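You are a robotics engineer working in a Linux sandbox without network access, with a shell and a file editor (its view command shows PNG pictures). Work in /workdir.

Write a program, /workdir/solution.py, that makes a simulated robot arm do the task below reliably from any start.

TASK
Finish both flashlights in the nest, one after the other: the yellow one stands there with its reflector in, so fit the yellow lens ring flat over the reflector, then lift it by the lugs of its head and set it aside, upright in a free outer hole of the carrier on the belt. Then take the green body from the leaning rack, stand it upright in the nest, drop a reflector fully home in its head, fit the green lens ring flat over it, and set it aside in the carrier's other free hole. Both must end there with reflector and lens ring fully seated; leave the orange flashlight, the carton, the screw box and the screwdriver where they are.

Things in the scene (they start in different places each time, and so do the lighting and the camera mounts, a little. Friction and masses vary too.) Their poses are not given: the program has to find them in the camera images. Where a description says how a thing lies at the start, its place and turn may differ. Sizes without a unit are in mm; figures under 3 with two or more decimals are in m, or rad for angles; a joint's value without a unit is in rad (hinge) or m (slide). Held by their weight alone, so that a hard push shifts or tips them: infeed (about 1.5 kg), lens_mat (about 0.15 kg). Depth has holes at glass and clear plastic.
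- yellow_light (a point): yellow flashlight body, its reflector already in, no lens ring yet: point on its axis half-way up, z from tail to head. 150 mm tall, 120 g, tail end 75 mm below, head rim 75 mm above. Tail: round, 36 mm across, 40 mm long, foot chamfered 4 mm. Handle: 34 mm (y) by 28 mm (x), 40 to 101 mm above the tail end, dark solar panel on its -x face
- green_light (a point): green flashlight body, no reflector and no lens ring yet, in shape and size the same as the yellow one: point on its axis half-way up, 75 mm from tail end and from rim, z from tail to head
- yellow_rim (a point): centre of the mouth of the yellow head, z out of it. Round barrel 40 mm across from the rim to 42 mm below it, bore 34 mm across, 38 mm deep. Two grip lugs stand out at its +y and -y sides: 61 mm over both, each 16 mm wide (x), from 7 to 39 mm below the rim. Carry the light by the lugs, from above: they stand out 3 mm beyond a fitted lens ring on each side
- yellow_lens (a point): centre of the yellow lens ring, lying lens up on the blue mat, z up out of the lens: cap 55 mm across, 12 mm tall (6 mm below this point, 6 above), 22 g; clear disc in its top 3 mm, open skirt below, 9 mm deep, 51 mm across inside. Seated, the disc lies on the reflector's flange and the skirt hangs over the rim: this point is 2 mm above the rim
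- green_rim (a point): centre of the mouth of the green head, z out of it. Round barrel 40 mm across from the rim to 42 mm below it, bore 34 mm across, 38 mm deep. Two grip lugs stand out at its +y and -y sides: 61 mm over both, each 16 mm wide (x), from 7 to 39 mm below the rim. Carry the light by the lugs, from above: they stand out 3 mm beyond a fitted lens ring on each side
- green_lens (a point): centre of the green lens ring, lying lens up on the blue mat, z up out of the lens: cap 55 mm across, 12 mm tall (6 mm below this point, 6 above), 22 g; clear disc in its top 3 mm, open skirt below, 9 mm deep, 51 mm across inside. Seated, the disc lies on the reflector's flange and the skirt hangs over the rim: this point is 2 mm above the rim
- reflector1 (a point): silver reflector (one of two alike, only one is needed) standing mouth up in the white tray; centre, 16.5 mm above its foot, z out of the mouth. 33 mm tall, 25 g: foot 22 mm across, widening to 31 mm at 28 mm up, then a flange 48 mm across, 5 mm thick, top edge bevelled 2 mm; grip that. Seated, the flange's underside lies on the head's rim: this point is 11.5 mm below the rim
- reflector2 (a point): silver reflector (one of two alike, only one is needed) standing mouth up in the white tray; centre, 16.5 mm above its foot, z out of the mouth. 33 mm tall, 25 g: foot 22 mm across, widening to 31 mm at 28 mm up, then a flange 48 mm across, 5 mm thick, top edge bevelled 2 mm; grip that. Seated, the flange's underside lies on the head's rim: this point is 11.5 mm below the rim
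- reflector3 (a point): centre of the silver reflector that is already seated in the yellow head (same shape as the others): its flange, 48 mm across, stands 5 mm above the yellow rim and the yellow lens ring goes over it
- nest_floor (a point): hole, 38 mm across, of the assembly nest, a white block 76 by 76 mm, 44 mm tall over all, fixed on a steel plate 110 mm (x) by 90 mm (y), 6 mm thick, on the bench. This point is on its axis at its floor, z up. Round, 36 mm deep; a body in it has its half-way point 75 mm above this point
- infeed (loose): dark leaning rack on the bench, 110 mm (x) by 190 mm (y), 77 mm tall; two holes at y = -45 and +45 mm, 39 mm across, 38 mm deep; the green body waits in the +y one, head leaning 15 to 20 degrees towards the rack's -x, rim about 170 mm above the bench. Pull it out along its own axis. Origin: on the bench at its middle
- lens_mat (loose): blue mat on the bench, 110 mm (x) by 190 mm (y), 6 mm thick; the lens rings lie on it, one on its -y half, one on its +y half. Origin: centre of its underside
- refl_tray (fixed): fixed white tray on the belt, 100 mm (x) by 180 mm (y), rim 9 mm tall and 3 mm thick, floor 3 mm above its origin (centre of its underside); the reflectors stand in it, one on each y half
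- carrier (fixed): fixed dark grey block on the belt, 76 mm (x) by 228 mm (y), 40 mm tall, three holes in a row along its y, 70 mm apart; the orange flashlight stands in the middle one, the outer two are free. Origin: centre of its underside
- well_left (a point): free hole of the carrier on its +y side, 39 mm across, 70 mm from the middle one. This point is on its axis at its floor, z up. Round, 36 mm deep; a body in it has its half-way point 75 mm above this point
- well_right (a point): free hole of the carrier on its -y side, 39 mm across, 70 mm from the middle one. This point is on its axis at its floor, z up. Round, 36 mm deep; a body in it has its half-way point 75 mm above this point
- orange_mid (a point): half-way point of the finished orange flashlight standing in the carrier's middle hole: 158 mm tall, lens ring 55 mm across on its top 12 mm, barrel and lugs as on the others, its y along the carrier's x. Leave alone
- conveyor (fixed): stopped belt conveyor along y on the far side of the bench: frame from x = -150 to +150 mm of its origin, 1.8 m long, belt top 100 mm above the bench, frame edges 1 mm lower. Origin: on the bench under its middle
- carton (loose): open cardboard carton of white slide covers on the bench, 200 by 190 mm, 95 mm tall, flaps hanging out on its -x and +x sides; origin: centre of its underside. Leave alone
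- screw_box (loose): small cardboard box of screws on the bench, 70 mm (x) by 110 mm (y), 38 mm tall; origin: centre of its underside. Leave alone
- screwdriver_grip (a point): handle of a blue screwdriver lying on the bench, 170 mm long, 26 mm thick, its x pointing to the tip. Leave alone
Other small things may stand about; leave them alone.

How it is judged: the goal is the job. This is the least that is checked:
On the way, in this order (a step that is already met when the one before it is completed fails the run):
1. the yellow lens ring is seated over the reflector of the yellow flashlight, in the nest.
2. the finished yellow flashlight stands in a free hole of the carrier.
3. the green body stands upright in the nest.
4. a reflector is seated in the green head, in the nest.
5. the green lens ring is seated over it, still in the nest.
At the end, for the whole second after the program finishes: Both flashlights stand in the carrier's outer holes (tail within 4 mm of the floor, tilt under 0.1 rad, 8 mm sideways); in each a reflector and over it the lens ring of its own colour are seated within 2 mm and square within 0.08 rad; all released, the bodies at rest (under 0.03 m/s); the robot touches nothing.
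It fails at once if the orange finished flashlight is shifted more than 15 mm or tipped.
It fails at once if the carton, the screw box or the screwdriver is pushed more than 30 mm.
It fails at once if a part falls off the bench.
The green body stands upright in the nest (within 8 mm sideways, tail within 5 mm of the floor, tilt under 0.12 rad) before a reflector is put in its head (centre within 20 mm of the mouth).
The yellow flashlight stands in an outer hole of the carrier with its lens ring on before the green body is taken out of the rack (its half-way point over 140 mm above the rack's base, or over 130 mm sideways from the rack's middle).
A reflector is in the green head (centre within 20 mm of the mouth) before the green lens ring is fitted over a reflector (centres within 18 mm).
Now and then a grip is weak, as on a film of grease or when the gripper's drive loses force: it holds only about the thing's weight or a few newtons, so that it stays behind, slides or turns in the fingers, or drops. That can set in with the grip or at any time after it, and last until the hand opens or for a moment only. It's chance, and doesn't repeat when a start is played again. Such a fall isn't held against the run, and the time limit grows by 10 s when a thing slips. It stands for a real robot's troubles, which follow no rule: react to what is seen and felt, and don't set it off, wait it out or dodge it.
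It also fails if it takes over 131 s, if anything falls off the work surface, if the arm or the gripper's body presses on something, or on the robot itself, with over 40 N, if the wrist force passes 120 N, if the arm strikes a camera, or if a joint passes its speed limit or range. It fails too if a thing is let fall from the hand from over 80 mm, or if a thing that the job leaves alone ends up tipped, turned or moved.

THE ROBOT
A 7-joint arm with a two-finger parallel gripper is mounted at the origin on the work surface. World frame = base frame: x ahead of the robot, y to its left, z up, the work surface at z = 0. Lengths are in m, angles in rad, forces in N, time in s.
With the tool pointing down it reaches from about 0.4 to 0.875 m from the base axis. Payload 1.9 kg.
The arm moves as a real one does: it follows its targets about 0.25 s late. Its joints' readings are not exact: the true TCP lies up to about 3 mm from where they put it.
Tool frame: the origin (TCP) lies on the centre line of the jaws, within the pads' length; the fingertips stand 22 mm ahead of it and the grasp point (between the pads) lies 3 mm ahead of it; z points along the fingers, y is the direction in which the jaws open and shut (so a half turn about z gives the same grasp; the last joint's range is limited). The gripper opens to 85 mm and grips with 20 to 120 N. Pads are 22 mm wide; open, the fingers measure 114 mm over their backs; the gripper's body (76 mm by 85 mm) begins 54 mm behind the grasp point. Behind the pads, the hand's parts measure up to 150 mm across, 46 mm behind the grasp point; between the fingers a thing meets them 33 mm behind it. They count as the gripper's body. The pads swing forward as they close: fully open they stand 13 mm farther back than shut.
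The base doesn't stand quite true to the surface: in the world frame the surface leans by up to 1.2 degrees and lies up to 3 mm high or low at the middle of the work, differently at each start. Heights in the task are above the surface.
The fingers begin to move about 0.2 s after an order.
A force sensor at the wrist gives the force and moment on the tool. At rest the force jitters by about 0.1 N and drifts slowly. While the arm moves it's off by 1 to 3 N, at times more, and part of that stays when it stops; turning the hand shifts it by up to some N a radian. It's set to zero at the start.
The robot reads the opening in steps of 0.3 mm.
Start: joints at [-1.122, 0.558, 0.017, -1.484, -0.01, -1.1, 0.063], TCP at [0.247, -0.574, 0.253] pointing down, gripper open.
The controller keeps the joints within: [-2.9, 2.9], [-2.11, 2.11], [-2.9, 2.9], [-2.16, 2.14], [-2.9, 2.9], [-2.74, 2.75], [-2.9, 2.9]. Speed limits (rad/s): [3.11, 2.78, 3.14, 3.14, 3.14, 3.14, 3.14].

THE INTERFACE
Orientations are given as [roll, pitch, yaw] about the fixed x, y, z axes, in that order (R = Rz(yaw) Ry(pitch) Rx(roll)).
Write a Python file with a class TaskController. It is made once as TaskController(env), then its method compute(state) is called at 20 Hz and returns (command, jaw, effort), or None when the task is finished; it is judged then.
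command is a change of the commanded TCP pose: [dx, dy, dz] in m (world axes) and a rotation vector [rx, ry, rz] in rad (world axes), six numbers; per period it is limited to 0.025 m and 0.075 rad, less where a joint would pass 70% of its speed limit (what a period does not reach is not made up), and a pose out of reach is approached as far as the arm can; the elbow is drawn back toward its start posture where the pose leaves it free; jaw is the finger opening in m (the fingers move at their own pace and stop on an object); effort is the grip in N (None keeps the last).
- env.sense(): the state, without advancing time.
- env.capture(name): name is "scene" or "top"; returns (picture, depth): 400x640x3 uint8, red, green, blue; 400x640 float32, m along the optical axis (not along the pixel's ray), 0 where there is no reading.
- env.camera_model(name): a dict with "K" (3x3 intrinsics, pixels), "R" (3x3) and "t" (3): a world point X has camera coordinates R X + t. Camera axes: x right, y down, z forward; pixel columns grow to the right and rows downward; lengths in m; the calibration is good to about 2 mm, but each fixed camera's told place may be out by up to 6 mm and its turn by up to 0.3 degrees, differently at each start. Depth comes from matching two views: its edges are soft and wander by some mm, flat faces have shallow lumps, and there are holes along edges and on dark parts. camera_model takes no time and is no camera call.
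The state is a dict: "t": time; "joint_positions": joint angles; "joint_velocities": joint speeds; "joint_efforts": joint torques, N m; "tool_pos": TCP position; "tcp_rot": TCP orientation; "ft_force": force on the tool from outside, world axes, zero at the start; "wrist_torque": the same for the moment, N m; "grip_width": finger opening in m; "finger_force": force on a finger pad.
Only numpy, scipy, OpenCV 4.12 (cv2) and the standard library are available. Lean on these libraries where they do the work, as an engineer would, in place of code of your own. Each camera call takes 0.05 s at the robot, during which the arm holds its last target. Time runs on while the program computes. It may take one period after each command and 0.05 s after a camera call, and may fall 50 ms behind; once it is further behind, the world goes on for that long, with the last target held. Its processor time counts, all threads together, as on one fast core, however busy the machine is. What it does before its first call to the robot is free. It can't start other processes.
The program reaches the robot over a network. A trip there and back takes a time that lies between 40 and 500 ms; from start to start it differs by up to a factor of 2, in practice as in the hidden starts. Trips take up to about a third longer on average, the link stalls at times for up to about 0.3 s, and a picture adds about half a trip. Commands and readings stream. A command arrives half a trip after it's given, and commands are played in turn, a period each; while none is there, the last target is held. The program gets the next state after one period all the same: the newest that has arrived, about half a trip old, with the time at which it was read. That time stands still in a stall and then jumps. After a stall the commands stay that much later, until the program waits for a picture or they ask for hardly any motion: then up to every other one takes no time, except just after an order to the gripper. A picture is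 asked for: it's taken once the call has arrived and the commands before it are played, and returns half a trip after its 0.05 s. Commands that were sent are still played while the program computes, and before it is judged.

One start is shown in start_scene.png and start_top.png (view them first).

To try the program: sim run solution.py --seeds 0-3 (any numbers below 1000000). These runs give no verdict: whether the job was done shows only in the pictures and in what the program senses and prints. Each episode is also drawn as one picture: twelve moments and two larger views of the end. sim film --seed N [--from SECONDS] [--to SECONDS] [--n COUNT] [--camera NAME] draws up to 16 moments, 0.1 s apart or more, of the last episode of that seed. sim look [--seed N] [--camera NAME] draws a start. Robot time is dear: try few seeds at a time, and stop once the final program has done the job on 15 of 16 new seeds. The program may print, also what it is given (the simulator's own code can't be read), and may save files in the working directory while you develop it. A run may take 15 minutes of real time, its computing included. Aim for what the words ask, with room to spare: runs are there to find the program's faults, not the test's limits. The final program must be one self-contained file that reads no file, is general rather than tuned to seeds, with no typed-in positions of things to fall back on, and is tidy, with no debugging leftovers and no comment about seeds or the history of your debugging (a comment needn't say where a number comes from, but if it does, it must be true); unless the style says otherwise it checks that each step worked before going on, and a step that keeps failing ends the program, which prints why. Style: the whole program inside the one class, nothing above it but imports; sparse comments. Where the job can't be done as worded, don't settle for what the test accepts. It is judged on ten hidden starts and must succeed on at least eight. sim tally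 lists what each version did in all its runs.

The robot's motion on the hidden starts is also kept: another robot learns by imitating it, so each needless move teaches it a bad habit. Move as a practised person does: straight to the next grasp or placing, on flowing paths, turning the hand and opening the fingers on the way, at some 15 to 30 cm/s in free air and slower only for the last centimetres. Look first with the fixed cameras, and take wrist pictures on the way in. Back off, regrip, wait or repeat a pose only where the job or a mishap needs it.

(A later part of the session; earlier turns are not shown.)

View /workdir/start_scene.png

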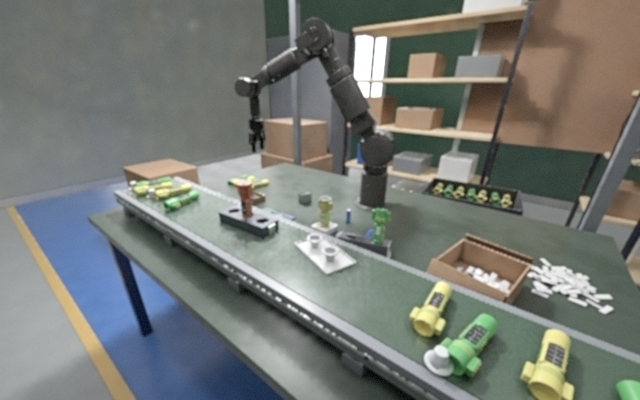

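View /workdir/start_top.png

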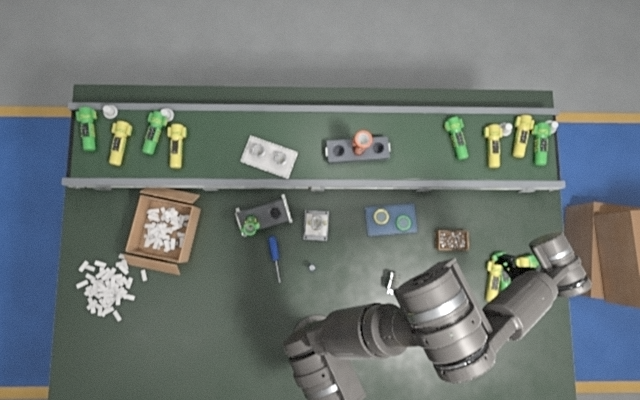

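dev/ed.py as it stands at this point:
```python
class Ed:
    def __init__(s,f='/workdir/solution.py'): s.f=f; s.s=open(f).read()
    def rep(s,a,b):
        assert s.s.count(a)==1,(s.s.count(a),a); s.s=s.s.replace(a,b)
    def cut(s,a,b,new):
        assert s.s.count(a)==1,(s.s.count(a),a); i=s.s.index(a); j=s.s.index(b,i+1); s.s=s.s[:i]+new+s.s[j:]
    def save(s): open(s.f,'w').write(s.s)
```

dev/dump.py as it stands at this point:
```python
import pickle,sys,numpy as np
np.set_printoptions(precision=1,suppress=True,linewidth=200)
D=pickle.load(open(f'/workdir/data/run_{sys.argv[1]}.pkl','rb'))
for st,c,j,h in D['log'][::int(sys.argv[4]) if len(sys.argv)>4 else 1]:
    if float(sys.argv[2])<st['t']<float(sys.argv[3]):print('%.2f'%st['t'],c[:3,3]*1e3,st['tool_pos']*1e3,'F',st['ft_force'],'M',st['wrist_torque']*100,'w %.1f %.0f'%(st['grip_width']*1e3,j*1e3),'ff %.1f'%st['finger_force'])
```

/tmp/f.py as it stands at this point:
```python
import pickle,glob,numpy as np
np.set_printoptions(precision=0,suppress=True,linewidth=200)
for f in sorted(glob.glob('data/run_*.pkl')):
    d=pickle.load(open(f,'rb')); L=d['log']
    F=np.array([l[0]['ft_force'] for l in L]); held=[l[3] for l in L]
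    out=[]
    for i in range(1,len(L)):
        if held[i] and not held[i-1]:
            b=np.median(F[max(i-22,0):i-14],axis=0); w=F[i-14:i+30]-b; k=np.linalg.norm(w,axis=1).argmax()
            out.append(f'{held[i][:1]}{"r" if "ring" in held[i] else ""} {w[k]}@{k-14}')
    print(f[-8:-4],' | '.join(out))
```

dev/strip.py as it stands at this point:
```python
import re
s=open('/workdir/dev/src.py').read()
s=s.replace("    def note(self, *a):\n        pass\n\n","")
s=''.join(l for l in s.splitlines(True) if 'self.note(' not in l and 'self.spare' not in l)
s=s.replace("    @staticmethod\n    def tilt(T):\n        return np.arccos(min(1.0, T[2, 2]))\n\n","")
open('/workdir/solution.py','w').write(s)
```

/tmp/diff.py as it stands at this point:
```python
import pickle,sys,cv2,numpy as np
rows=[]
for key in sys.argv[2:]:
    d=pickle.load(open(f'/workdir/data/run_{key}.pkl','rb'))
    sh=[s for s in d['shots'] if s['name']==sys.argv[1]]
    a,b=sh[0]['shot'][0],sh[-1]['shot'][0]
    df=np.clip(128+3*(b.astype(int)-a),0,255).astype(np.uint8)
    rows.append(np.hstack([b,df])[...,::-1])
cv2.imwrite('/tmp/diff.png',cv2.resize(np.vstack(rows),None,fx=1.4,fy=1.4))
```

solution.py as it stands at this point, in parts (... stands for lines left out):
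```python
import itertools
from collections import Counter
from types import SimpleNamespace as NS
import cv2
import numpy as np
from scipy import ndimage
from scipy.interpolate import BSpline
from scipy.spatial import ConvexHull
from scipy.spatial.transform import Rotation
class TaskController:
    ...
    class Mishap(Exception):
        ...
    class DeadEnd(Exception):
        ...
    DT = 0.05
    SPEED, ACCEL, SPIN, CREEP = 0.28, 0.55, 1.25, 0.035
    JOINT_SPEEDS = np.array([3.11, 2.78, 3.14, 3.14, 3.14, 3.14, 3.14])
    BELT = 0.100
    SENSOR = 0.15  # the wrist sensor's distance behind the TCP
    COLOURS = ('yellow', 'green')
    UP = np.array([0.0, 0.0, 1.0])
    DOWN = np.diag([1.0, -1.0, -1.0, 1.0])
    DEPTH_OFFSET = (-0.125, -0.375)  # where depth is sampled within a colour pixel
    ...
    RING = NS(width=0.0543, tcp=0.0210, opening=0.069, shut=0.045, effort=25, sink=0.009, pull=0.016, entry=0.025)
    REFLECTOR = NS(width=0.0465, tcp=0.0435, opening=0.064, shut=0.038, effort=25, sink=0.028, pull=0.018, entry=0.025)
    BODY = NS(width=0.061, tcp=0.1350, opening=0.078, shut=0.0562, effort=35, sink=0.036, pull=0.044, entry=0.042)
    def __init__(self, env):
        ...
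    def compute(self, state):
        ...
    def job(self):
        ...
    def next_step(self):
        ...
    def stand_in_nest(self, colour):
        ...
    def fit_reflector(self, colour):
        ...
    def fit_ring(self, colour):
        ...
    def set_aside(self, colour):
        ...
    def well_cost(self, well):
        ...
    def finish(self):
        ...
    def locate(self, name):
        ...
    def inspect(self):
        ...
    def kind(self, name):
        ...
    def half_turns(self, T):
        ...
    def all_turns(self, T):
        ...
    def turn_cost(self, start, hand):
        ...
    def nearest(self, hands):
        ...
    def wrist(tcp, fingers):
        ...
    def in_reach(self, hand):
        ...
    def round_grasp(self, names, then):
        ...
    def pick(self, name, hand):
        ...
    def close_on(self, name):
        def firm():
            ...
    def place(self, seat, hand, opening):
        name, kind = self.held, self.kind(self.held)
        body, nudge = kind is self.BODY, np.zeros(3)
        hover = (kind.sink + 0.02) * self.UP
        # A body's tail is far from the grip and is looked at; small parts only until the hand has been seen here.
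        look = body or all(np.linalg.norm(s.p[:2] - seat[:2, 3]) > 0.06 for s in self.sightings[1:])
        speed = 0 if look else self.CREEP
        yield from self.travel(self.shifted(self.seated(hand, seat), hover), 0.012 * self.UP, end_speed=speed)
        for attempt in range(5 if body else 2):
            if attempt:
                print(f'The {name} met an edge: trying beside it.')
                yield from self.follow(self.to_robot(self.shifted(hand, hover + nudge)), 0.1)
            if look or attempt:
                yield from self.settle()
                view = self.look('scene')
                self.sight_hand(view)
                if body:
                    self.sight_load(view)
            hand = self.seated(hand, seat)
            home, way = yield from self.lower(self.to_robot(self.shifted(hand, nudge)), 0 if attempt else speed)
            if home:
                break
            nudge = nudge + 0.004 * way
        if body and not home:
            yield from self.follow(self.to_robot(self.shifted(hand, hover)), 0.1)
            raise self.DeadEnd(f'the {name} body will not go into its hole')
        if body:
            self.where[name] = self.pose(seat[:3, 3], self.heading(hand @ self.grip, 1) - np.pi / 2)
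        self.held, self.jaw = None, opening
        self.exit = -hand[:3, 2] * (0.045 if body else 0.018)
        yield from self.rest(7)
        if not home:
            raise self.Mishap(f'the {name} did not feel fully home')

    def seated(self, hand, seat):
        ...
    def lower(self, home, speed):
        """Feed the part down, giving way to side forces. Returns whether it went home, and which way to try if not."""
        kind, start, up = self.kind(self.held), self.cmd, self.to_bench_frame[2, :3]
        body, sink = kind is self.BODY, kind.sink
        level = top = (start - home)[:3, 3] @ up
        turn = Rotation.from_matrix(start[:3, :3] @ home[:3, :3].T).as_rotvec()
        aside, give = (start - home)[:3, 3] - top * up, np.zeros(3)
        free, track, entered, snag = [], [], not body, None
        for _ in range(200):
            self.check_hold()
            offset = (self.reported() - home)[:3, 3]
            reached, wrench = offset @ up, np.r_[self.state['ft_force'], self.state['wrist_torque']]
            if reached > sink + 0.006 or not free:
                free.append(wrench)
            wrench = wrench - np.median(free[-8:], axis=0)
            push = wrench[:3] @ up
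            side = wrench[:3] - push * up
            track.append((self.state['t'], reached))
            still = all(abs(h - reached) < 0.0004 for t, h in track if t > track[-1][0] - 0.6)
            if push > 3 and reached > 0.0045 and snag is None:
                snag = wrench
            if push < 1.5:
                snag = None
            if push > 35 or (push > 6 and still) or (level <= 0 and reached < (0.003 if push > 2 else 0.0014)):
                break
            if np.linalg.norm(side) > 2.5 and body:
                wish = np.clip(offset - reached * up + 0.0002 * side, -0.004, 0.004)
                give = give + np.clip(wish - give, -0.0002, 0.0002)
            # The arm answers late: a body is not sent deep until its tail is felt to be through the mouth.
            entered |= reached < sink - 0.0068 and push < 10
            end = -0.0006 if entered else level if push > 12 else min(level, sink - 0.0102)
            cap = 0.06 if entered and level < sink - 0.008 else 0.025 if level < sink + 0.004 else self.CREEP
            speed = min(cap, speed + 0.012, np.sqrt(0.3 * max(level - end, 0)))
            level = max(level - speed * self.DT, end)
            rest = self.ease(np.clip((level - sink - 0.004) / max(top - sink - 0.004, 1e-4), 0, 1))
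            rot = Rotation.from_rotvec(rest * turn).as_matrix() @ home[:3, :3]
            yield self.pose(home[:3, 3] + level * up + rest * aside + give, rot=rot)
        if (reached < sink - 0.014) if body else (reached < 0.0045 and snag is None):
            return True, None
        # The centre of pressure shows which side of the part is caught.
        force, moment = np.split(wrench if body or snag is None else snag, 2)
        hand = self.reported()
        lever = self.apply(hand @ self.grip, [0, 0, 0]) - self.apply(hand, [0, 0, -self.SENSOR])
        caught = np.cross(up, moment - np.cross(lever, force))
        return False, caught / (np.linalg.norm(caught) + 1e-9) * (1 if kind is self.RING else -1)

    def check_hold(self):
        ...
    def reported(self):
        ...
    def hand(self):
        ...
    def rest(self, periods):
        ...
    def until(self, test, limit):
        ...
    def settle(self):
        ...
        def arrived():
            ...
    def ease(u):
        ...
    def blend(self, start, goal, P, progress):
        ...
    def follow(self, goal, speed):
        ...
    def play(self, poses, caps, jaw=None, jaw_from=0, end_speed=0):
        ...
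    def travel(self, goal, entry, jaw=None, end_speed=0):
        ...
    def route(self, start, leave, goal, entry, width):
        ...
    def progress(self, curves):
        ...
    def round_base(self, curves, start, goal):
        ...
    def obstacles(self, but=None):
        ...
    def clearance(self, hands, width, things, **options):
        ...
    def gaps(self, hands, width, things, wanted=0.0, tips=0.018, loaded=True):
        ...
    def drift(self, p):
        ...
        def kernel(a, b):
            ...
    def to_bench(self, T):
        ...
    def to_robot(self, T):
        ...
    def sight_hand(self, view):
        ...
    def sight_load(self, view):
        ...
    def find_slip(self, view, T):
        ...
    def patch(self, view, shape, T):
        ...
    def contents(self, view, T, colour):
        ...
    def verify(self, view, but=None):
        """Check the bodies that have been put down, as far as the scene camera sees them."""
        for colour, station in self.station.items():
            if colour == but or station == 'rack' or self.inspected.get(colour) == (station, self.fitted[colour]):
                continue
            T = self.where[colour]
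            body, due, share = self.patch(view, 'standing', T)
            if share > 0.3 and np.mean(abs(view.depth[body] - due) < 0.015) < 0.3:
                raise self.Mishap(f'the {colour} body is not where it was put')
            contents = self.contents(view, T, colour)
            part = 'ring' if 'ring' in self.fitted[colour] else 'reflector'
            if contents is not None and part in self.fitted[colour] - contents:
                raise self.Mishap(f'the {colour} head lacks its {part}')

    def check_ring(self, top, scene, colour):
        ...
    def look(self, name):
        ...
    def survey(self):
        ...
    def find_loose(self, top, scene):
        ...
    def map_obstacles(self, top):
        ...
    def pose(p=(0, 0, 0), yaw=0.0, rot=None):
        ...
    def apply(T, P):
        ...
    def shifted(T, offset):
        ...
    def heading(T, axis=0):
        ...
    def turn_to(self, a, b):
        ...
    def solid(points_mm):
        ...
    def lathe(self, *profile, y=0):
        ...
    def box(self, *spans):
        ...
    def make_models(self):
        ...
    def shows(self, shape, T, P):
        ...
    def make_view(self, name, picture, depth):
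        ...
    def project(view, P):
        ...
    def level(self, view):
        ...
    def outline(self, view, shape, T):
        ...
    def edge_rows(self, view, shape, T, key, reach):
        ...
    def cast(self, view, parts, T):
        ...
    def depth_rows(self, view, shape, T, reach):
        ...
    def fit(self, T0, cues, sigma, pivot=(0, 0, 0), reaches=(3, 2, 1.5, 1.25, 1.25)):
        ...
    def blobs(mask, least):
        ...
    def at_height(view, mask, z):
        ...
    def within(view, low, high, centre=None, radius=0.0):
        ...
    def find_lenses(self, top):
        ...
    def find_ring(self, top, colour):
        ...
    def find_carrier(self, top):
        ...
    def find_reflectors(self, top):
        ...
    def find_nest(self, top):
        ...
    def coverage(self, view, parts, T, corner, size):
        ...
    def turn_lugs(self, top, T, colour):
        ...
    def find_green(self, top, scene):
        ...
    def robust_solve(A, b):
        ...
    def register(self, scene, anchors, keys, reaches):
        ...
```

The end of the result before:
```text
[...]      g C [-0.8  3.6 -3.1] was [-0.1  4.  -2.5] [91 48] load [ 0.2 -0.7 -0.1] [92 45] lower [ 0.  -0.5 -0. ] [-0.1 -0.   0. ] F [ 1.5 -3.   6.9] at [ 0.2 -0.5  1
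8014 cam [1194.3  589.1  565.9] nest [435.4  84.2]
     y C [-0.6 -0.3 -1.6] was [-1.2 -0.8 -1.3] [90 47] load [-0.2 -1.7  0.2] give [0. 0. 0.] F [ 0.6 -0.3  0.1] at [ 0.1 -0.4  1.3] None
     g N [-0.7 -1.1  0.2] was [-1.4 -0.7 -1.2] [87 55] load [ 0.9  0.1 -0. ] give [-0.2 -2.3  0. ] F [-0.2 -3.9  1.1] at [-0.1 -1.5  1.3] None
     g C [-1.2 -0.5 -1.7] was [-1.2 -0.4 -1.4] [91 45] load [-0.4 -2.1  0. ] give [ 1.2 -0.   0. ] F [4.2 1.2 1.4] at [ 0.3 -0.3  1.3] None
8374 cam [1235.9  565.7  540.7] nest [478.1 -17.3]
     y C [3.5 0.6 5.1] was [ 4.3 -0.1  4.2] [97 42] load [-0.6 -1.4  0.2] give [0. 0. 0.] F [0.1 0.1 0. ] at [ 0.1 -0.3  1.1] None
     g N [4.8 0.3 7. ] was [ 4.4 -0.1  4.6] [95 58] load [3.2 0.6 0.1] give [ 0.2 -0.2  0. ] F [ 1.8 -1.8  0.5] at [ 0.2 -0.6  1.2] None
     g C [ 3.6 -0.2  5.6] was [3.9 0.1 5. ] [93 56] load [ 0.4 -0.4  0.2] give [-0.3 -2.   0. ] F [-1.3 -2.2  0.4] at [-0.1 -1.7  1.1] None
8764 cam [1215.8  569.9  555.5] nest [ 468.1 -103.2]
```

```bash
cd /workdir && cat > /tmp/v.py <<'E'
import sys,pickle,glob,numpy as np
sys.path.insert(0,'/workdir')
from solution import *
for f in sorted(glob.glob('data/run_*')):
    D=pickle.load(open(f,'rb')); c=TaskController(None); c.cams=D['cams']; o=[];e=[]
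    for s in D['shots'][2:]:
        if s['name']!='scene': continue
        v=c.make_view('scene',*s['shot'])
        def m(T):
            b,due,share=c.patch(v,'standing',T); d=v.depth[b]; r=d>0
            return '%.2f/%.2f/%.2f(%d)'%(share,np.mean(abs(d-due)<.015) if len(d) else 0,np.mean((d-due)[r]>.04) if r.any() else 0,r.sum()),share,np.mean(abs(d-due)<.015) if len(d) else 1
        ws=[T for n,T in s['where'].items() if n in c.COLOURS and T[2,2]>.99]
        for T in ws:
            t,sh,q=m(T)
            if sh>.1 and q<.6:o.append(t)
        if not any(T[2,3]<.05 for T in ws) and s['held'] is None and not e: e.append(m(D['nest'])[0])
    print(f[-8:-4],'empty',e,'weak',o)
E
python3 /tmp/v.py
```

```text
0784 empty ['0.95/0.03/0.79(325)'] weak []
1248 empty ['0.72/0.04/0.81(242)'] weak []
2034 empty ['0.90/0.03/0.84(369)'] weak []
2575 empty ['0.90/0.03/0.85(378)'] weak []
2716 empty ['0.72/0.00/1.00(261)'] weak []
2843 empty ['0.73/0.77/0.00(254)'] weak []
2863 empty ['0.77/0.00/0.95(361)'] weak []
3124 empty ['0.88/0.02/0.87(308)'] weak []
4299 empty ['0.75/0.01/0.93(297)'] weak []
4685 empty ['0.84/0.01/0.89(301)'] weak []
5813 empty ['0.25/0.00/1.00(43)'] weak ['0.24/0.28/0.16(43)', '0.22/0.25/0.24(37)', '0.25/0.25/0.06(35)', '0.22/0.03/0.06(17)', '0.21/0.14/0.26(34)', '0.25/0.29/0.10(42)', '0.16/0.08/0.00(14)']
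5820 empty ['0.79/0.01/0.90(234)'] weak []
7146 empty ['0.79/0.00/0.95(317)'] weak []
7339 empty ['0.95/0.04/0.79(307)'] weak []
7833 empty ['0.91/0.03/0.79(359)'] weak []
8014 empty ['0.89/0.03/0.85(370)'] weak []
8374 empty ['0.77/0.00/0.96(304)'] weak []
8764 empty [] weak []
```

```bash
cd /workdir && cat > /tmp/e4.py <<'E'
import sys; sys.path.insert(0,'/workdir/dev')
from ed import Ed
e=Ed('/workdir/dev/src.py')
e.rep("np.mean(abs(view.depth[body] - due) < 0.015) < 0.3","np.mean(view.depth[body] > due + 0.04) > 0.5")
e.rep("""end_speed=speed)
""","""end_speed=speed)
        if body:
            self.effort = 20  # a light grip yields if the tail meets an edge
""")
e.rep("if push > 3 and reached > 0.0045","if push > 2.5 and reached > 0.0045")
e.rep("""            if push > 35 or (push > 6 and still) or (level <= 0 and reached < (0.003 if push > 2 else 0.0014)):
                break
""","""            down = level <= 0 and reached < (0.003 if push > 2 else 0.0014) and (body or snag is None)
            if down or push > 50 or (still and (push > 6 or snag is not None)):
                break
""")
e.save()
E
python3 /tmp/e4.py; python3 dev/strip.py
cat dev/src.py dev/tail.py > dev/rec.py; cat >> dev/rec.py <<'E'
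_R=TaskController
class TaskController(_R):
    todo={'green':(0.002,0.0075),'yellow ring':(0.0,0.0045),'yellow':(0.0075,0.0)}
    def lower(s,home,speed):
        d=s.todo.pop(s.held,None)
        if d: print('INJECT',s.held,d); home=s.shifted(home,[*d,0])
        return (yield from super().lower(home,speed))
E
sim run dev/rec.py --seeds 35 | grep -v -E "route|contents|survey" | cut -c1-230
```

```text
seed 35: ran (70.96 s, 0.81 s of it while the program computed)
  peaks (forces smoothed over 0.04 s; joint_speed as a share of its limit): {'wrist_N': 101.86, 'joint_speed': 0.44}
  printed:
    0.0 green [ 332.9 -244.7  170.1] 19.13 [60 14 42 20 87]
    7.2 hand [ 3.1 -0.9  3.9] was [0.  0.  2.5] [86 51]
    9.1 hand [ 3.3 -0.8  5.9] was [ 2.9 -0.8  3.6] [87 51]
    9.1 picked yellow ring 53.8 24.29
    13.1 hand [ 3.2 -0.3  3.1] was [ 2.9 -0.8  4. ] [87 38]
    INJECT yellow ring (0.0, 0.0045)
    14.8 lower [ 0.2 -4.1 -0. ] [ 0. -0.  0.] give [0. 0. 0.] F [0.2 0.  0.1] at [-0.1 -0.4  1.1] None
    14.8 placed yellow ring True
    17.0 hand [ 2.  -0.7  5.6] was [ 3.  -0.4  3.5] [87 44]
    17.1 picked yellow 60.52 36.14
    20.7 hand [ 1.3 -1.1  4.1] was [ 2.5 -0.7  4.1] [94 42]
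    20.7 load [ 0.  -0.1  0.1]
    INJECT yellow (0.0075, 0.0)
    22.5 lower [-8.2 -0.3  0. ] [-0. -0.  0.] give [ 0.3 -1.  -0. ] F [-8.3  2.8 50.2] at [ 2.  -3.3 34. ] [ 0.8 -0.5 24.   0.1  0.   0. ]
    22.5 caught [ 6.4  0.2 -0. ]
    The yellow met an edge: trying beside it.
    24.3 hand [ 1.9 -1.6  3.9] was [ 1.8 -0.9  4.2] [95 41]
    24.3 load [ 0.6 -2.4  0.3]
    27.5 lower [ 0.2 -0.1 -0. ] [-1.  -0.2  0. ] give [ 4.  -0.7 -0. ] F [ 1.6 -1.5  0.1] at [ 3.5 -0.8  1. ] None
    27.5 placed yellow True
    31.9 hand [ 3.1 -2.1  3.5] was [ 2.1 -0.5  4.2] [92 38]
    31.9 picked green 60.26 36.51
    35.5 hand [ 3.3 -1.2  5.5] was [ 2.6 -0.8  4.2] [85 44]
    35.5 load [ 0.3 -0.2  0.2]
    INJECT green (0.002, 0.0075)
    36.9 lower [-2.  -7.6 -0.1] [-0.1 -0.2 -0. ] give [0. 0. 0.] F [ 1.5  2.7 51.7] at [ 0.2 -1.  35.1] [-0.1  0.4 28.2  0.9  1.3 -0. ]
    36.9 caught [-1.6 14.9  0.1]
    The green met an edge: trying beside it.
    38.7 hand [ 3.4 -1.4  5.4] was [ 2.8 -0.9  4.4] [88 44]
    38.7 load [ 2.1 -0.9  0.3]
    41.7 lower [-0.2 -0.2 -0. ] [-0.3 -1.  -0. ] give [ 3.   0.3 -0. ] F [1.2 7.3 2.2] at [ 2.8 -1.1  2.9] None
    41.7 placed green True
    45.5 hand [ 2.1 -1.1  4.8] was [ 2.8 -1.   4.6] [90 39]
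    45.6 picked reflector 1 46.0 25.23
    49.8 lower [-0.1  0.   0. ] [ 0. -0. -0.] give [0. 0. 0.] F [0.2 0.1 0.1] at [-0.1 -1.1  1. ] None
    49.8 placed reflector 1 True
    53.8 hand [ 3.1 -0.4  5.7] was [ 3.  -0.8  4.7] [90 51]
    53.9 picked green ring 54.34 23.8
    58.0 lower [-0.   0.1  0. ] [ 0.  0. -0.] give [0. 0. 0.] F [-0.1  0.2 -0.1] at [-0.  -0.8  1.1] None
    58.0 placed green ring True
    60.3 hand [ 2.3 -1.2  5.8] was [ 2.8 -0.9  4.6] [90 41]
    60.4 picked green 60.52 35.78
    64.3 hand [ 1.7 -1.   5.1] was [ 2.3 -1.1  4.7] [95 45]
    64.3 load [-0.   0.5  0.1]
    67.3 lower [ 0.1 -0.1 -0. ] [ 0.3  0.  -0. ] give [0. 0. 0.] F [ 0.1 -0.   0.2] at [ 0.1 -0.3  1.1] None
    67.3 placed green True
    Both flashlights stand finished in the carrier.
    key 4685
seed 35 drawn, picture: /workdir/pics/film_52_35.png
1 run
```

```bash
cd /workdir && python3 dev/dump.py 4685 22.0 23.6 | cut -c1-140; echo; python3 dev/dump.py 4685 36.3 38 | cut -c1-140;  echo; python3 dev/dump.py 4685 41.3 42.3 | cut -c1-140
```

```text
22.04 [ 680.4 -223.3  264.8] [ 683.2 -225.8  277.6] F [-0.1 -0.2 -1.2] M [-1.5 -1.9  0.1] w 60.3 56 ff 39.6
22.10 [ 680.4 -223.3  264.8] [ 683.1 -225.8  276.1] F [-0.1 -0.  -1.2] M [-1.6 -1.1 -0.4] w 60.3 56 ff 39.6
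22.15 [ 680.4 -223.3  264.8] [ 682.4 -225.5  274.2] F [-0.2 -0.3 -1.4] M [-0.3  1.  -0.1] w 60.3 56 ff 39.6
22.18 [ 680.4 -223.3  264.8] [ 682.2 -225.5  273.2] F [ 0.5 -0.5 22.6] M [7.4 3.7 0.8] w 60.3 56 ff 42.4
22.23 [ 680.6 -223.5  264.8] [ 682.2 -225.8  273.2] F [-2.5  0.9 26.4] M [42.  50.2  1.9] w 60.3 56 ff 43.0
22.27 [ 680.8 -223.7  264.8] [ 682.3 -225.9  273.2] F [-4.9  1.6 27.1] M [ 47.4 122.5   1.8] w 60.3 56 ff 42.9
22.32 [ 681.  -223.9  264.8] [ 682.3 -226.   273.1] F [-5.9  1.9 36.7] M [ 60.  135.9   2.4] w 60.3 56 ff 43.8
22.37 [ 680.9 -224.1  264.8] [ 682.3 -226.2  273.1] F [-6.8  2.2 42.2] M [ 74.3 163.4   2.9] w 60.3 56 ff 44.6
22.42 [ 680.7 -224.3  264.8] [ 682.3 -226.3  273. ] F [-7.8  2.5 45.1] M [ 81.  184.2   3.3] w 60.3 56 ff 45.0
22.49 [ 680.6 -224.3  265.1] [ 682.3 -226.4  273. ] F [-8.6  2.9 48.8] M [ 89.5 203.6   3. ] w 60.3 56 ff 45.4
22.54 [ 680.3 -224.3  265.9] [ 682.3 -226.4  273. ] F [-8.7  3.1 50.3] M [ 94.  211.8   4.7] w 60.3 56 ff 45.6
22.59 [ 679.5 -224.2  267.9] [ 682.3 -226.4  273. ] F [-9.2  3.3 51.5] M [ 98.1 218.    5. ] w 60.3 56 ff 45.7
22.64 [ 678.3 -224.2  271. ] [ 682.3 -226.5  273. ] F [-9.1  3.3 51.9] M [101.2 220.8   4.7] w 60.3 56 ff 45.7
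22.69 [ 676.8 -224.1  275.1] [ 682.3 -226.5  273. ] F [-9.2  3.3 51.6] M [102.5 219.5   4.5] w 60.3 56 ff 45.7
22.73 [ 675.  -224.   279.6] [ 682.3 -226.5  273. ] F [-9.   3.4 51.4] M [105.7 216.7   4.1] w 60.3 56 ff 45.7
22.78 [ 673.3 -223.9  284.1] [ 682.3 -226.5  273. ] F [-8.8  3.5 51.3] M [106.3 210.6   4.5] w 60.3 56 ff 45.7
22.83 [ 671.7 -223.8  288. ] [ 682.3 -226.6  273. ] F [-8.7  3.6 51.1] M [109.5 206.    4. ] w 60.3 56 ff 45.7
22.90 [ 670.6 -223.8  291.1] [ 682.3 -226.6  273. ] F [-8.6  3.6 50.7] M [111.4 201.4   4.3] w 60.3 56 ff 45.7
22.95 [ 669.8 -223.7  293.2] [ 682.3 -226.6  273. ] F [-8.3  3.6 50.7] M [112.8 197.5   4.6] w 60.3 56 ff 45.6
22.98 [ 669.3 -223.7  294.4] [ 682.3 -226.6  273. ] F [-8.4  3.7 50.6] M [113.3 196.6   4.8] w 60.3 56 ff 45.6
23.03 [ 669.1 -223.7  294.9] [ 682.3 -226.6  273. ] F [-8.3  3.7 50.5] M [114.6 194.7   5.6] w 60.3 56 ff 45.6
23.08 [ 669.  -223.7  295.1] [ 682.3 -226.6  273. ] F [-8.3  3.7 50.5] M [113.7 194.3   4.4] w 60.3 56 ff 45.6
23.14 [ 669.  -223.7  295.1] [ 682.3 -226.6  273. ] F [-8.2  3.6 50.1] M [114.1 193.8   4.9] w 60.3 56 ff 45.6
23.19 [ 669.  -223.7  295.1] [ 682.3 -226.5  273.1] F [-6.4  2.9 29.9] M [ 98.6 154.    4.7] w 60.3 56 ff 43.4
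23.24 [ 669.  -223.7  295.1] [ 682.  -226.2  273.3] F [0.3 2.4 9.6] M [ 81.7 -26.    2. ] w 60.3 56 ff 40.9
23.28 [ 669.  -223.7  295.1] [ 681.2 -225.6  273.5] F [ 0.3 -0.7 -2.1] M [-7.8 -4.5 -0.6] w 60.3 56 ff 39.6
23.33 [ 669.  -223.7  295.1] [ 679.2 -224.8  274.7] F [-0.1  0.3 -2.2] M [ 2.8 -0.5  0.1] w 60.3 56 ff 39.6
23.38 [ 669.  -223.7  295.1] [ 677.2 -224.3  277.3] F [-0.3  0.1 -2.2] M [-0.1  2.5  0.3] w 60.3 56 ff 39.6
23.40 [ 669.  -223.7  295.1] [ 676.6 -224.1  278.5] F [-0.4 -0.3 -1.8] M [0.5 0.6 0. ] w 60.3 56 ff 39.6
23.45 [ 669.  -223.7  295.1] [ 675.2 -223.9  282.4] F [ 0.1  0.  -1.3] M [ 3.  -1.  -0.7] w 60.3 56 ff 39.6
23.50 [ 669.  -223.7  295.1] [ 673.8 -224.   286.4] F [-0.  -0.2 -1.4] M [0.1 0.4 0. ] w 60.3 56 ff 39.6
23.57 [ 669.  -223.7  295.1] [ 672.3 -224.4  290.7] F [-0.   0.1 -1.1] M [-0.1  1.6  0.4] w 60.3 56 ff 39.6

36.32 [462.7 -54.2 171.9] [463.9 -59.  193.5] F [ 0.5  0.1 -1.8] M [ -5.9 -28.8   0.4] w 60.3 56 ff 38.6
36.42 [462.7 -54.2 170.7] [464.4 -57.  190. ] F [ 0.7 -0.  -1.2] M [ -5.2 -31.2   0.4] w 60.3 56 ff 38.6
36.48 [462.7 -54.2 169.5] [463.9 -56.3 188.1] F [ 0.7  0.2 -1.5] M [ -5.1 -29.8  -0.2] w 60.3 56 ff 38.6
36.51 [462.7 -54.2 168.8] [463.6 -55.9 186.9] F [ 0.5  0.3 -1.8] M [ -4.8 -29.7  -0.1] w 60.3 56 ff 38.6
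36.56 [462.7 -54.2 168.8] [463.4 -55.5 185.2] F [ 0.2 -0.  -1.8] M [ -4.4 -29.8  -0.2] w 60.3 56 ff 38.6
36.61 [462.7 -54.2 168.8] [463.3 -55.2 183.7] F [ 0.2 -0.3 -1.8] M [ -5.  -30.5  -0.1] w 60.3 56 ff 38.6
36.62 [462.7 -54.2 168.8] [463.3 -55.2 183.4] F [ 0.3 -0.2 -1.7] M [ -5.8 -29.8   0.6] w 60.3 56 ff 38.6
36.67 [462.7 -54.2 168.8] [463.2 -55.  182. ] F [ 0.4 -0.2 -1.7] M [ -5.8 -30.9   0.3] w 60.3 56 ff 38.6
36.72 [462.7 -54.2 168.8] [463.1 -54.9 180.7] F [ 0.6 -0.  -1.8] M [ -6.5 -30.8  -0.1] w 60.3 56 ff 38.6
36.83 [462.7 -54.2 168.8] [462.9 -54.8 178.3] F [ 0.5  0.5 26.3] M [ 80.5 100.6  -3.5] w 60.3 56 ff 41.7
36.88 [462.7 -54.3 169.1] [462.8 -54.9 178.1] F [ 2.1  2.8 49.9] M [203.4 188.5 -19.8] w 60.3 56 ff 44.4
36.93 [462.7 -54.7 169.9] [462.7 -55.  178. ] F [ 3.   3.6 59.3] M [247.1 221.7 -25.5] w 60.3 56 ff 45.5
36.98 [462.6 -55.4 171.9] [462.7 -55.  177.9] F [ 3.5  4.  73.8] M [292.5 285.7 -28.7] w 60.3 56 ff 47.2
37.03 [462.4 -56.6 175. ] [462.7 -55.2 177.7] F [ 4.6  1.6 82.4] M [255.6 332.1 -16.5] w 60.3 56 ff 48.3
37.08 [462.2 -58.2 179. ] [462.7 -55.6 177.5] F [ 2.8  2.4 89.7] M [290.2 375.9 -21.2] w 60.3 56 ff 49.6
37.13 [462.  -60.  183.6] [462.7 -56.  177.3] F [ 2.6  1.1 94.7] M [261.4 414.7 -13.6] w 60.3 56 ff 50.9
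37.15 [461.8 -61.7 188. ] [462.7 -56.1 177.2] F [ 1.   1.7 82.3] M [159.5 370.5  -2.6] w 60.3 56 ff 49.2
37.18 [461.6 -63.2 192. ] [462.7 -56.3 177.1] F [ 2.7 -1.4 93.6] M [186.1 416.4   1.6] w 60.3 56 ff 51.9
37.23 [461.4 -64.4 195. ] [462.7 -56.5 177. ] F [  3.3   0.4 100.2] M [261.8 436.  -11.6] w 60.3 56 ff 53.2
37.32 [461.3 -65.2 197.1] [462.6 -56.4 177. ] F [  3.2   0.5 101.7] M [268.4 442.4 -11.8] w 60.3 56 ff 53.3
37.37 [461.2 -65.7 198.2] [462.6 -56.4 177. ] F [  3.6   1.1 101.7] M [282.8 438.  -16.7] w 60.3 56 ff 53.4
37.42 [461.2 -65.9 198.7] [462.5 -56.4 177. ] F [  3.2  -0.1 100.7] M [242.1 437.8  -8. ] w 60.3 56 ff 53.2
37.48 [461.2 -66.  198.9] [462.4 -56.5 177. ] F [ 3.6  0.9 98.9] M [274.2 419.7 -14.9] w 60.3 56 ff 53.0
37.52 [461.2 -66.  198.9] [462.3 -56.6 177. ] F [ 3.7  1.6 97.4] M [295.1 405.7 -20.8] w 60.3 56 ff 53.0
37.55 [461.2 -66.  198.9] [462.3 -56.6 177. ] F [ 3.8  2.2 96.4] M [305.4 397.2 -23.6] w 60.3 56 ff 52.9
37.56 [461.2 -66.  198.9] [462.3 -56.6 177. ] F [ 3.9  2.2 96.2] M [308.9 395.7 -24.3] w 60.3 56 ff 52.9
37.61 [461.2 -66.  198.9] [462.  -56.6 177.2] F [ 4.3  3.2 71.6] M [273.5 256.4 -29.6] w 60.3 56 ff 50.1
37.66 [461.2 -66.  198.9] [461.7 -56.5 177.5] F [ 3.6  2.9 29.8] M [154.8  49.4 -26.4] w 60.3 56 ff 44.9
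37.69 [461.2 -66.  198.9] [461.5 -56.5 177.8] F [2.5 0.7 3.1] M [ 17.3 -60.3  -6.2] w 60.3 56 ff 41.3
37.74 [461.2 -66.  198.9] [460.2 -56.6 178.9] F [ 2. -0. -2.] M [ -5.1 -44.6  -0.7] w 60.3 56 ff 40.6
37.79 [461.2 -66.  198.9] [458.  -57.  180.8] F [ 0.4 -0.1 -2.8] M [ -3.  -30.4  -0.3] w 60.3 56 ff 40.6
37.89 [461.2 -66.  198.9] [457.7 -59.4 187.3] F [ 0.5 -0.1 -2.1] M [ -6.3 -30.9   0.2] w 60.3 56 ff 40.6
37.94 [461.2 -66.  198.9] [458.9 -60.9 190.7] F [ 0.4  0.4 -1.8] M [ -5.8 -31.8   0.2] w 60.3 56 ff 40.6
37.98 [461.2 -66.  198.9] [459.5 -61.7 192.7] F [ 0.4  0.4 -1.5] M [ -5.8 -32.2   0. ] w 60.3 56 ff 40.6

41.36 [464.4 -65.5 141.9] [464.1 -66.6 157. ] F [ 1.8  5.1 -0.2] M [142.3 -50.5 -32.4] w 60.3 56 ff 41.4
41.41 [464.3 -65.3 141.9] [464.1 -66.6 154.5] F [1.4 5.9 0. ] M [150.9 -48.5 -35.6] w 60.3 56 ff 41.4
41.44 [464.3 -65.2 141.9] [464.1 -66.5 152.9] F [ 1.4  6.1 -0.1] M [156.7 -48.2 -36.6] w 60.3 56 ff 41.4
41.49 [464.3 -65.2 141.9] [464.1 -66.5 150.6] F [1.6 6.  0.2] M [162.6 -47.6 -39.3] w 60.3 56 ff 41.4
41.54 [464.3 -65.  141.9] [464.1 -66.4 148.7] F [1.4 6.8 0.2] M [171.1 -48.8 -42.1] w 60.3 56 ff 41.5
41.61 [464.3 -64.9 141.9] [464.1 -66.4 146.6] F [1.4 7.  0.4] M [180.8 -48.6 -42.9] w 60.3 56 ff 41.5
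41.66 [464.3 -64.9 141.9] [464.1 -66.3 145.4] F [1.5 7.4 0.4] M [179.7 -46.  -43.7] w 60.3 78 ff 41.5
41.71 [464.3 -64.9 141.9] [464.2 -66.3 144.7] F [1.4 7.5 0.4] M [187.4 -41.7 -44.7] w 60.3 78 ff 41.5
41.76 [464.3 -64.9 141.9] [464.3 -66.3 144.1] F [1.2 7.6 0.6] M [189.4 -38.9 -45. ] w 60.3 78 ff 41.5
41.81 [464.3 -64.9 141.9] [464.3 -66.3 143.7] F [1.  7.5 0.6] M [191.1 -36.3 -45.5] w 60.3 78 ff 41.5
41.84 [464.3 -64.9 141.9] [464.4 -66.3 143.5] F [1.2 7.6 0.6] M [189.9 -34.  -45.6] w 60.3 78 ff 41.5
41.89 [464.3 -64.9 141.9] [464.4 -66.3 143.3] F [1.2 7.5 0.6] M [189.8 -33.  -45.5] w 60.3 78 ff 41.5
41.94 [464.3 -64.9 141.9] [464.4 -66.3 143.2] F [0.8 7.4 0.5] M [188.2 -32.2 -45.7] w 60.3 78 ff 41.5
42.02 [464.4 -65.  142.4] [464.4 -66.3 143.1] F [0.9 7.3 0.5] M [185.  -31.4 -43.5] w 60.3 78 ff 41.5
42.07 [464.8 -65.  143.4] [464.4 -66.3 143. ] F [0.8 7.3 0.5] M [181.9 -29.6 -43.9] w 60.3 78 ff 41.5
42.09 [465.5 -65.2 145.4] [464.4 -66.3 143. ] F [0.8 7.2 0.3] M [180.6 -29.2 -43.4] w 60.3 78 ff 41.5
42.11 [466.5 -65.3 148.4] [464.4 -66.3 143. ] F [0.8 7.4 0.6] M [180.2 -28.1 -42.7] w 60.3 78 ff 41.5
42.16 [467.9 -65.6 152.5] [464.5 -66.3 143. ] F [0.8 7.1 0.4] M [178.4 -28.8 -43.5] w 60.3 78 ff 41.5
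42.21 [469.6 -65.9 157.5] [464.5 -66.6 142.9] F [ 0.4 -0.3 -0.1] M [ -5.2 -22.6   0.7] w 63.8 78 ff 0.0
```

```bash
cd /workdir && cat > /tmp/e5.py <<'E'
import sys; sys.path.insert(0,'/workdir/dev')
from ed import Ed
e=Ed('/workdir/dev/src.py')
e.rep("""        if body:
            self.effort = 20  # a light grip yields if the tail meets an edge
""","")
e.rep("""            # The arm answers late: a body is not sent deep until its tail is felt to be through the mouth.
            entered |= reached < sink - 0.0068 and push < 10
            end = -0.0006 if entered else level if push > 12 else min(level, sink - 0.0102)
""","""            # The arm is stiff and answers late: until the tail is felt to be in the hole, the target leads only a little.
            entered |= reached < sink - 0.0058 and push < 10
            end = -0.0006 if entered else level if push > 12 else min(level, min(sink, reached) - 0.006)
""".replace("until the tail is felt to be in the hole, the target leads only a little","until the tail is in the hole, the target leads it only a little"))
e.save()
E
python3 /tmp/e5.py; python3 dev/strip.py; awk 'length>120{print NR": "length}' solution.py
cat dev/src.py dev/tail.py > dev/rec.py; cat >> dev/rec.py <<'E'
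_R=TaskController
class TaskController(_R):
    todo={'green':(0.002,0.0075),'yellow ring':(-0.003,-0.002)}
    def lower(s,home,speed):
        d=s.todo.pop(s.held,None)
        if d: print('INJECT',s.held,d); home=s.shifted(home,[*d,0])
        return (yield from super().lower(home,speed))
    def fit_reflector(s,c):
        raise s.DeadEnd('dev stop'); yield
E
sim run dev/rec.py --seeds 35 | grep -v -E "route|contents|survey" | cut -c1-230
```

```text
seed 35: ran (46.01 s, 0.53 s of it while the program computed)
  peaks (forces smoothed over 0.04 s; joint_speed as a share of its limit): {'wrist_N': 62.31, 'joint_speed': 0.46}
  printed:
    0.0 green [ 332.9 -244.7  170.1] 19.13 [60 14 42 20 87]
    7.1 hand [ 3.3 -0.9  4.9] was [0.  0.  2.5] [83 49]
    8.9 hand [ 3.3 -0.8  5.8] was [ 3.1 -0.8  4.4] [87 51]
    9.0 picked yellow ring 53.8 24.35
    12.9 hand [ 3.3 -0.5  5.9] was [ 3.  -0.8  4.3] [90 40]
    INJECT yellow ring (-0.003, -0.002)
    16.5 lower [3.2 2.2 0. ] [ 0. -0.  0.] give [0. 0. 0.] F [-1.8  0.8 33.8] at [ 1.8 -0.6 -0.3] [-0.1 -0.3  3.4 -0.  -0.1 -0. ]
    16.5 caught [25.1 12.2  0. ]
    The yellow ring met an edge: trying beside it.
    18.4 hand [ 1.6 -1.3  5.5] was [ 3.2 -0.6  5.2] [93 45]
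    20.0 lower [-0.6 -0.3 -0. ] [ 0. -0.  0.] give [0. 0. 0.] F [ 0.  -0.3  2.1] at [ 0.1 -0.6  1.3] None
    20.0 placed yellow ring True
    22.2 hand [ 2.2 -1.   6.3] was [ 2.5 -0.8  5.1] [92 48]
    22.3 picked yellow 60.52 36.16
    25.8 hand [ 1.2 -1.   6.9] was [ 2.3 -1.   5.4] [97 50]
    25.8 load [ 0.  -0.3  0.2]
    29.1 lower [-0.5 -0.1  0. ] [-0.1 -0.   0. ] give [0. 0. 0.] F [ 0.3 -0.1  0.1] at [ 0.  -0.3  1.3] None
    29.1 placed yellow True
    33.5 hand [ 3.  -2.5  7.6] was [ 2.2 -0.8  5.6] [94 44]
    33.6 picked green 60.52 36.81
    37.0 hand [ 3.4 -0.5  6.5] was [ 2.5 -1.3  5.9] [91 39]
    37.0 load [ 0.6 -0.2  0.2]
    INJECT green (0.002, 0.0075)
    38.7 lower [-1.8 -7.5 -0.1] [-0.1 -0.3 -0. ] give [ 0.2 -0.1 -0. ] F [ 1.7  2.1 51.8] at [ 0.  -0.8 34.2] [ 1.4  2.9 37.8  1.8  1.5 -0.2]
    38.7 caught [-2.8 14.1  0.1]
    The green met an edge: trying beside it.
    40.4 hand [ 3.5 -1.   6.1] was [ 2.7 -1.2  6. ] [89 42]
    40.4 load [-1.3  0.1  0.2]
    44.0 lower [ 0.2 -0.1 -0. ] [0.1 0.5 0. ] give [-0.3  2.   0. ] F [-0.7  3.5  1.3] at [-0.1  1.3  1.2] None
    44.0 placed green True
    Stopped: dev stop
    key 4685
seed 35 drawn, picture: /workdir/pics/film_53_35.png
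1 run
```

```bash
cd /workdir && cat > /tmp/e6.py <<'E'
import sys; sys.path.insert(0,'/workdir/dev')
from ed import Ed
e=Ed('/workdir/dev/src.py')
e.rep("""            down = level <= 0 and reached < (0.003 if push > 2 else 0.0014) and (body or snag is None)
            if down or push > 50 or (still and (push > 6 or snag is not None)):
                break
""","""            down = level <= 0 and reached < (0.003 if push > 2 else 0.0014) and (body or snag is None)
            stuck = still and (push > 6 or snag is not None)
            if down or stuck or push > (50 if body or snag is None else 9):
                break
""")
e.save()
E
python3 /tmp/e6.py; python3 dev/strip.py; python3 - <<'E'
import sys,pickle,numpy as np,cv2
sys.path.insert(0,'/workdir')
from solution import *
D=pickle.load(open('data/run_4685.pkl','rb')); c=TaskController(None); c.cams=D['cams']; ims=[]
for s in D['shots'][2:]:
    if s['st']['t']>21:
        v=c.make_view('scene',*s['shot'])
        T=s['where'].get('yellow')
        if T is None: continue
        u,w=c.project(v,c.apply(T,[0,0,.14]))[0].astype(int)
        ims.append(cv2.resize(s['shot'][0][w-25:w+25,u-30:u+40,::-1],None,fx=6,fy=6,interpolation=cv2.INTER_CUBIC))
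cv2.imwrite('/tmp/diff.png',np.hstack(ims))
E
sed -n '/def lower/,/def check_hold/p' solution.py
```

View /tmp/diff.png

```text
    def lower(self, home, speed):
        """Feed the part down, giving way to side forces. Returns whether it went home, and which way to try if not."""
        kind, start, up = self.kind(self.held), self.cmd, self.to_bench_frame[2, :3]
        body, sink = kind is self.BODY, kind.sink
        level = top = (start - home)[:3, 3] @ up
        turn = Rotation.from_matrix(start[:3, :3] @ home[:3, :3].T).as_rotvec()
        aside, give = (start - home)[:3, 3] - top * up, np.zeros(3)
        free, track, entered, snag = [], [], not body, None
        for _ in range(200):
            self.check_hold()
            offset = (self.reported() - home)[:3, 3]
            reached, wrench = offset @ up, np.r_[self.state['ft_force'], self.state['wrist_torque']]
            if reached > sink + 0.006 or not free:
                free.append(wrench)
            wrench = wrench - np.median(free[-8:], axis=0)
            push = wrench[:3] @ up
            side = wrench[:3] - push * up
            track.append((self.state['t'], reached))
            still = all(abs(h - reached) < 0.0004 for t, h in track if t > track[-1][0] - 0.6)
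            if push > 2.5 and reached > 0.0045 and snag is None:
                snag = wrench
            if push < 1.5:
                snag = None
            down = level <= 0 and reached < (0.003 if push > 2 else 0.0014) and (body or snag is None)
            stuck = still and (push > 6 or snag is not None)
            if down or stuck or push > (50 if body or snag is None else 9):
                break
            if np.linalg.norm(side) > 2.5 and body:
                wish = np.clip(offset - reached * up + 0.0002 * side, -0.004, 0.004)
                give = give + np.clip(wish - give, -0.0002, 0.0002)
            # The arm is stiff and answers late: until the tail is in the hole, the target leads it only a little.
            entered |= reached < sink - 0.0058 and push < 10
            end = -0.0006 if entered else level if push > 12 else min(level, min(sink, reached) - 0.006)
            cap = 0.06 if entered and level < sink - 0.008 else 0.025 if level < sink + 0.004 else self.CREEP
            speed = min(cap, speed + 0.012, np.sqrt(0.3 * max(level - end, 0)))
            level = max(level - speed * self.DT, end)
            rest = self.ease(np.clip((level - sink - 0.004) / max(top - sink - 0.004, 1e-4), 0, 1))
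            rot = Rotation.from_rotvec(rest * turn).as_matrix() @ home[:3, :3]
            yield self.pose(home[:3, 3] + level * up + rest * aside + give, rot=rot)
        if (reached < sink - 0.014) if body else (reached < 0.0045 and snag is None):
            return True, None
        # The centre of pressure shows which side of the part is caught.
        force, moment = np.split(wrench if body or snag is None else snag, 2)
        hand = self.reported()
        lever = self.apply(hand @ self.grip, [0, 0, 0]) - self.apply(hand, [0, 0, -self.SENSOR])
        caught = np.cross(up, moment - np.cross(lever, force))
        return False, caught / (np.linalg.norm(caught) + 1e-9) * (1 if kind is self.RING else -1)

    def check_hold(self):
```

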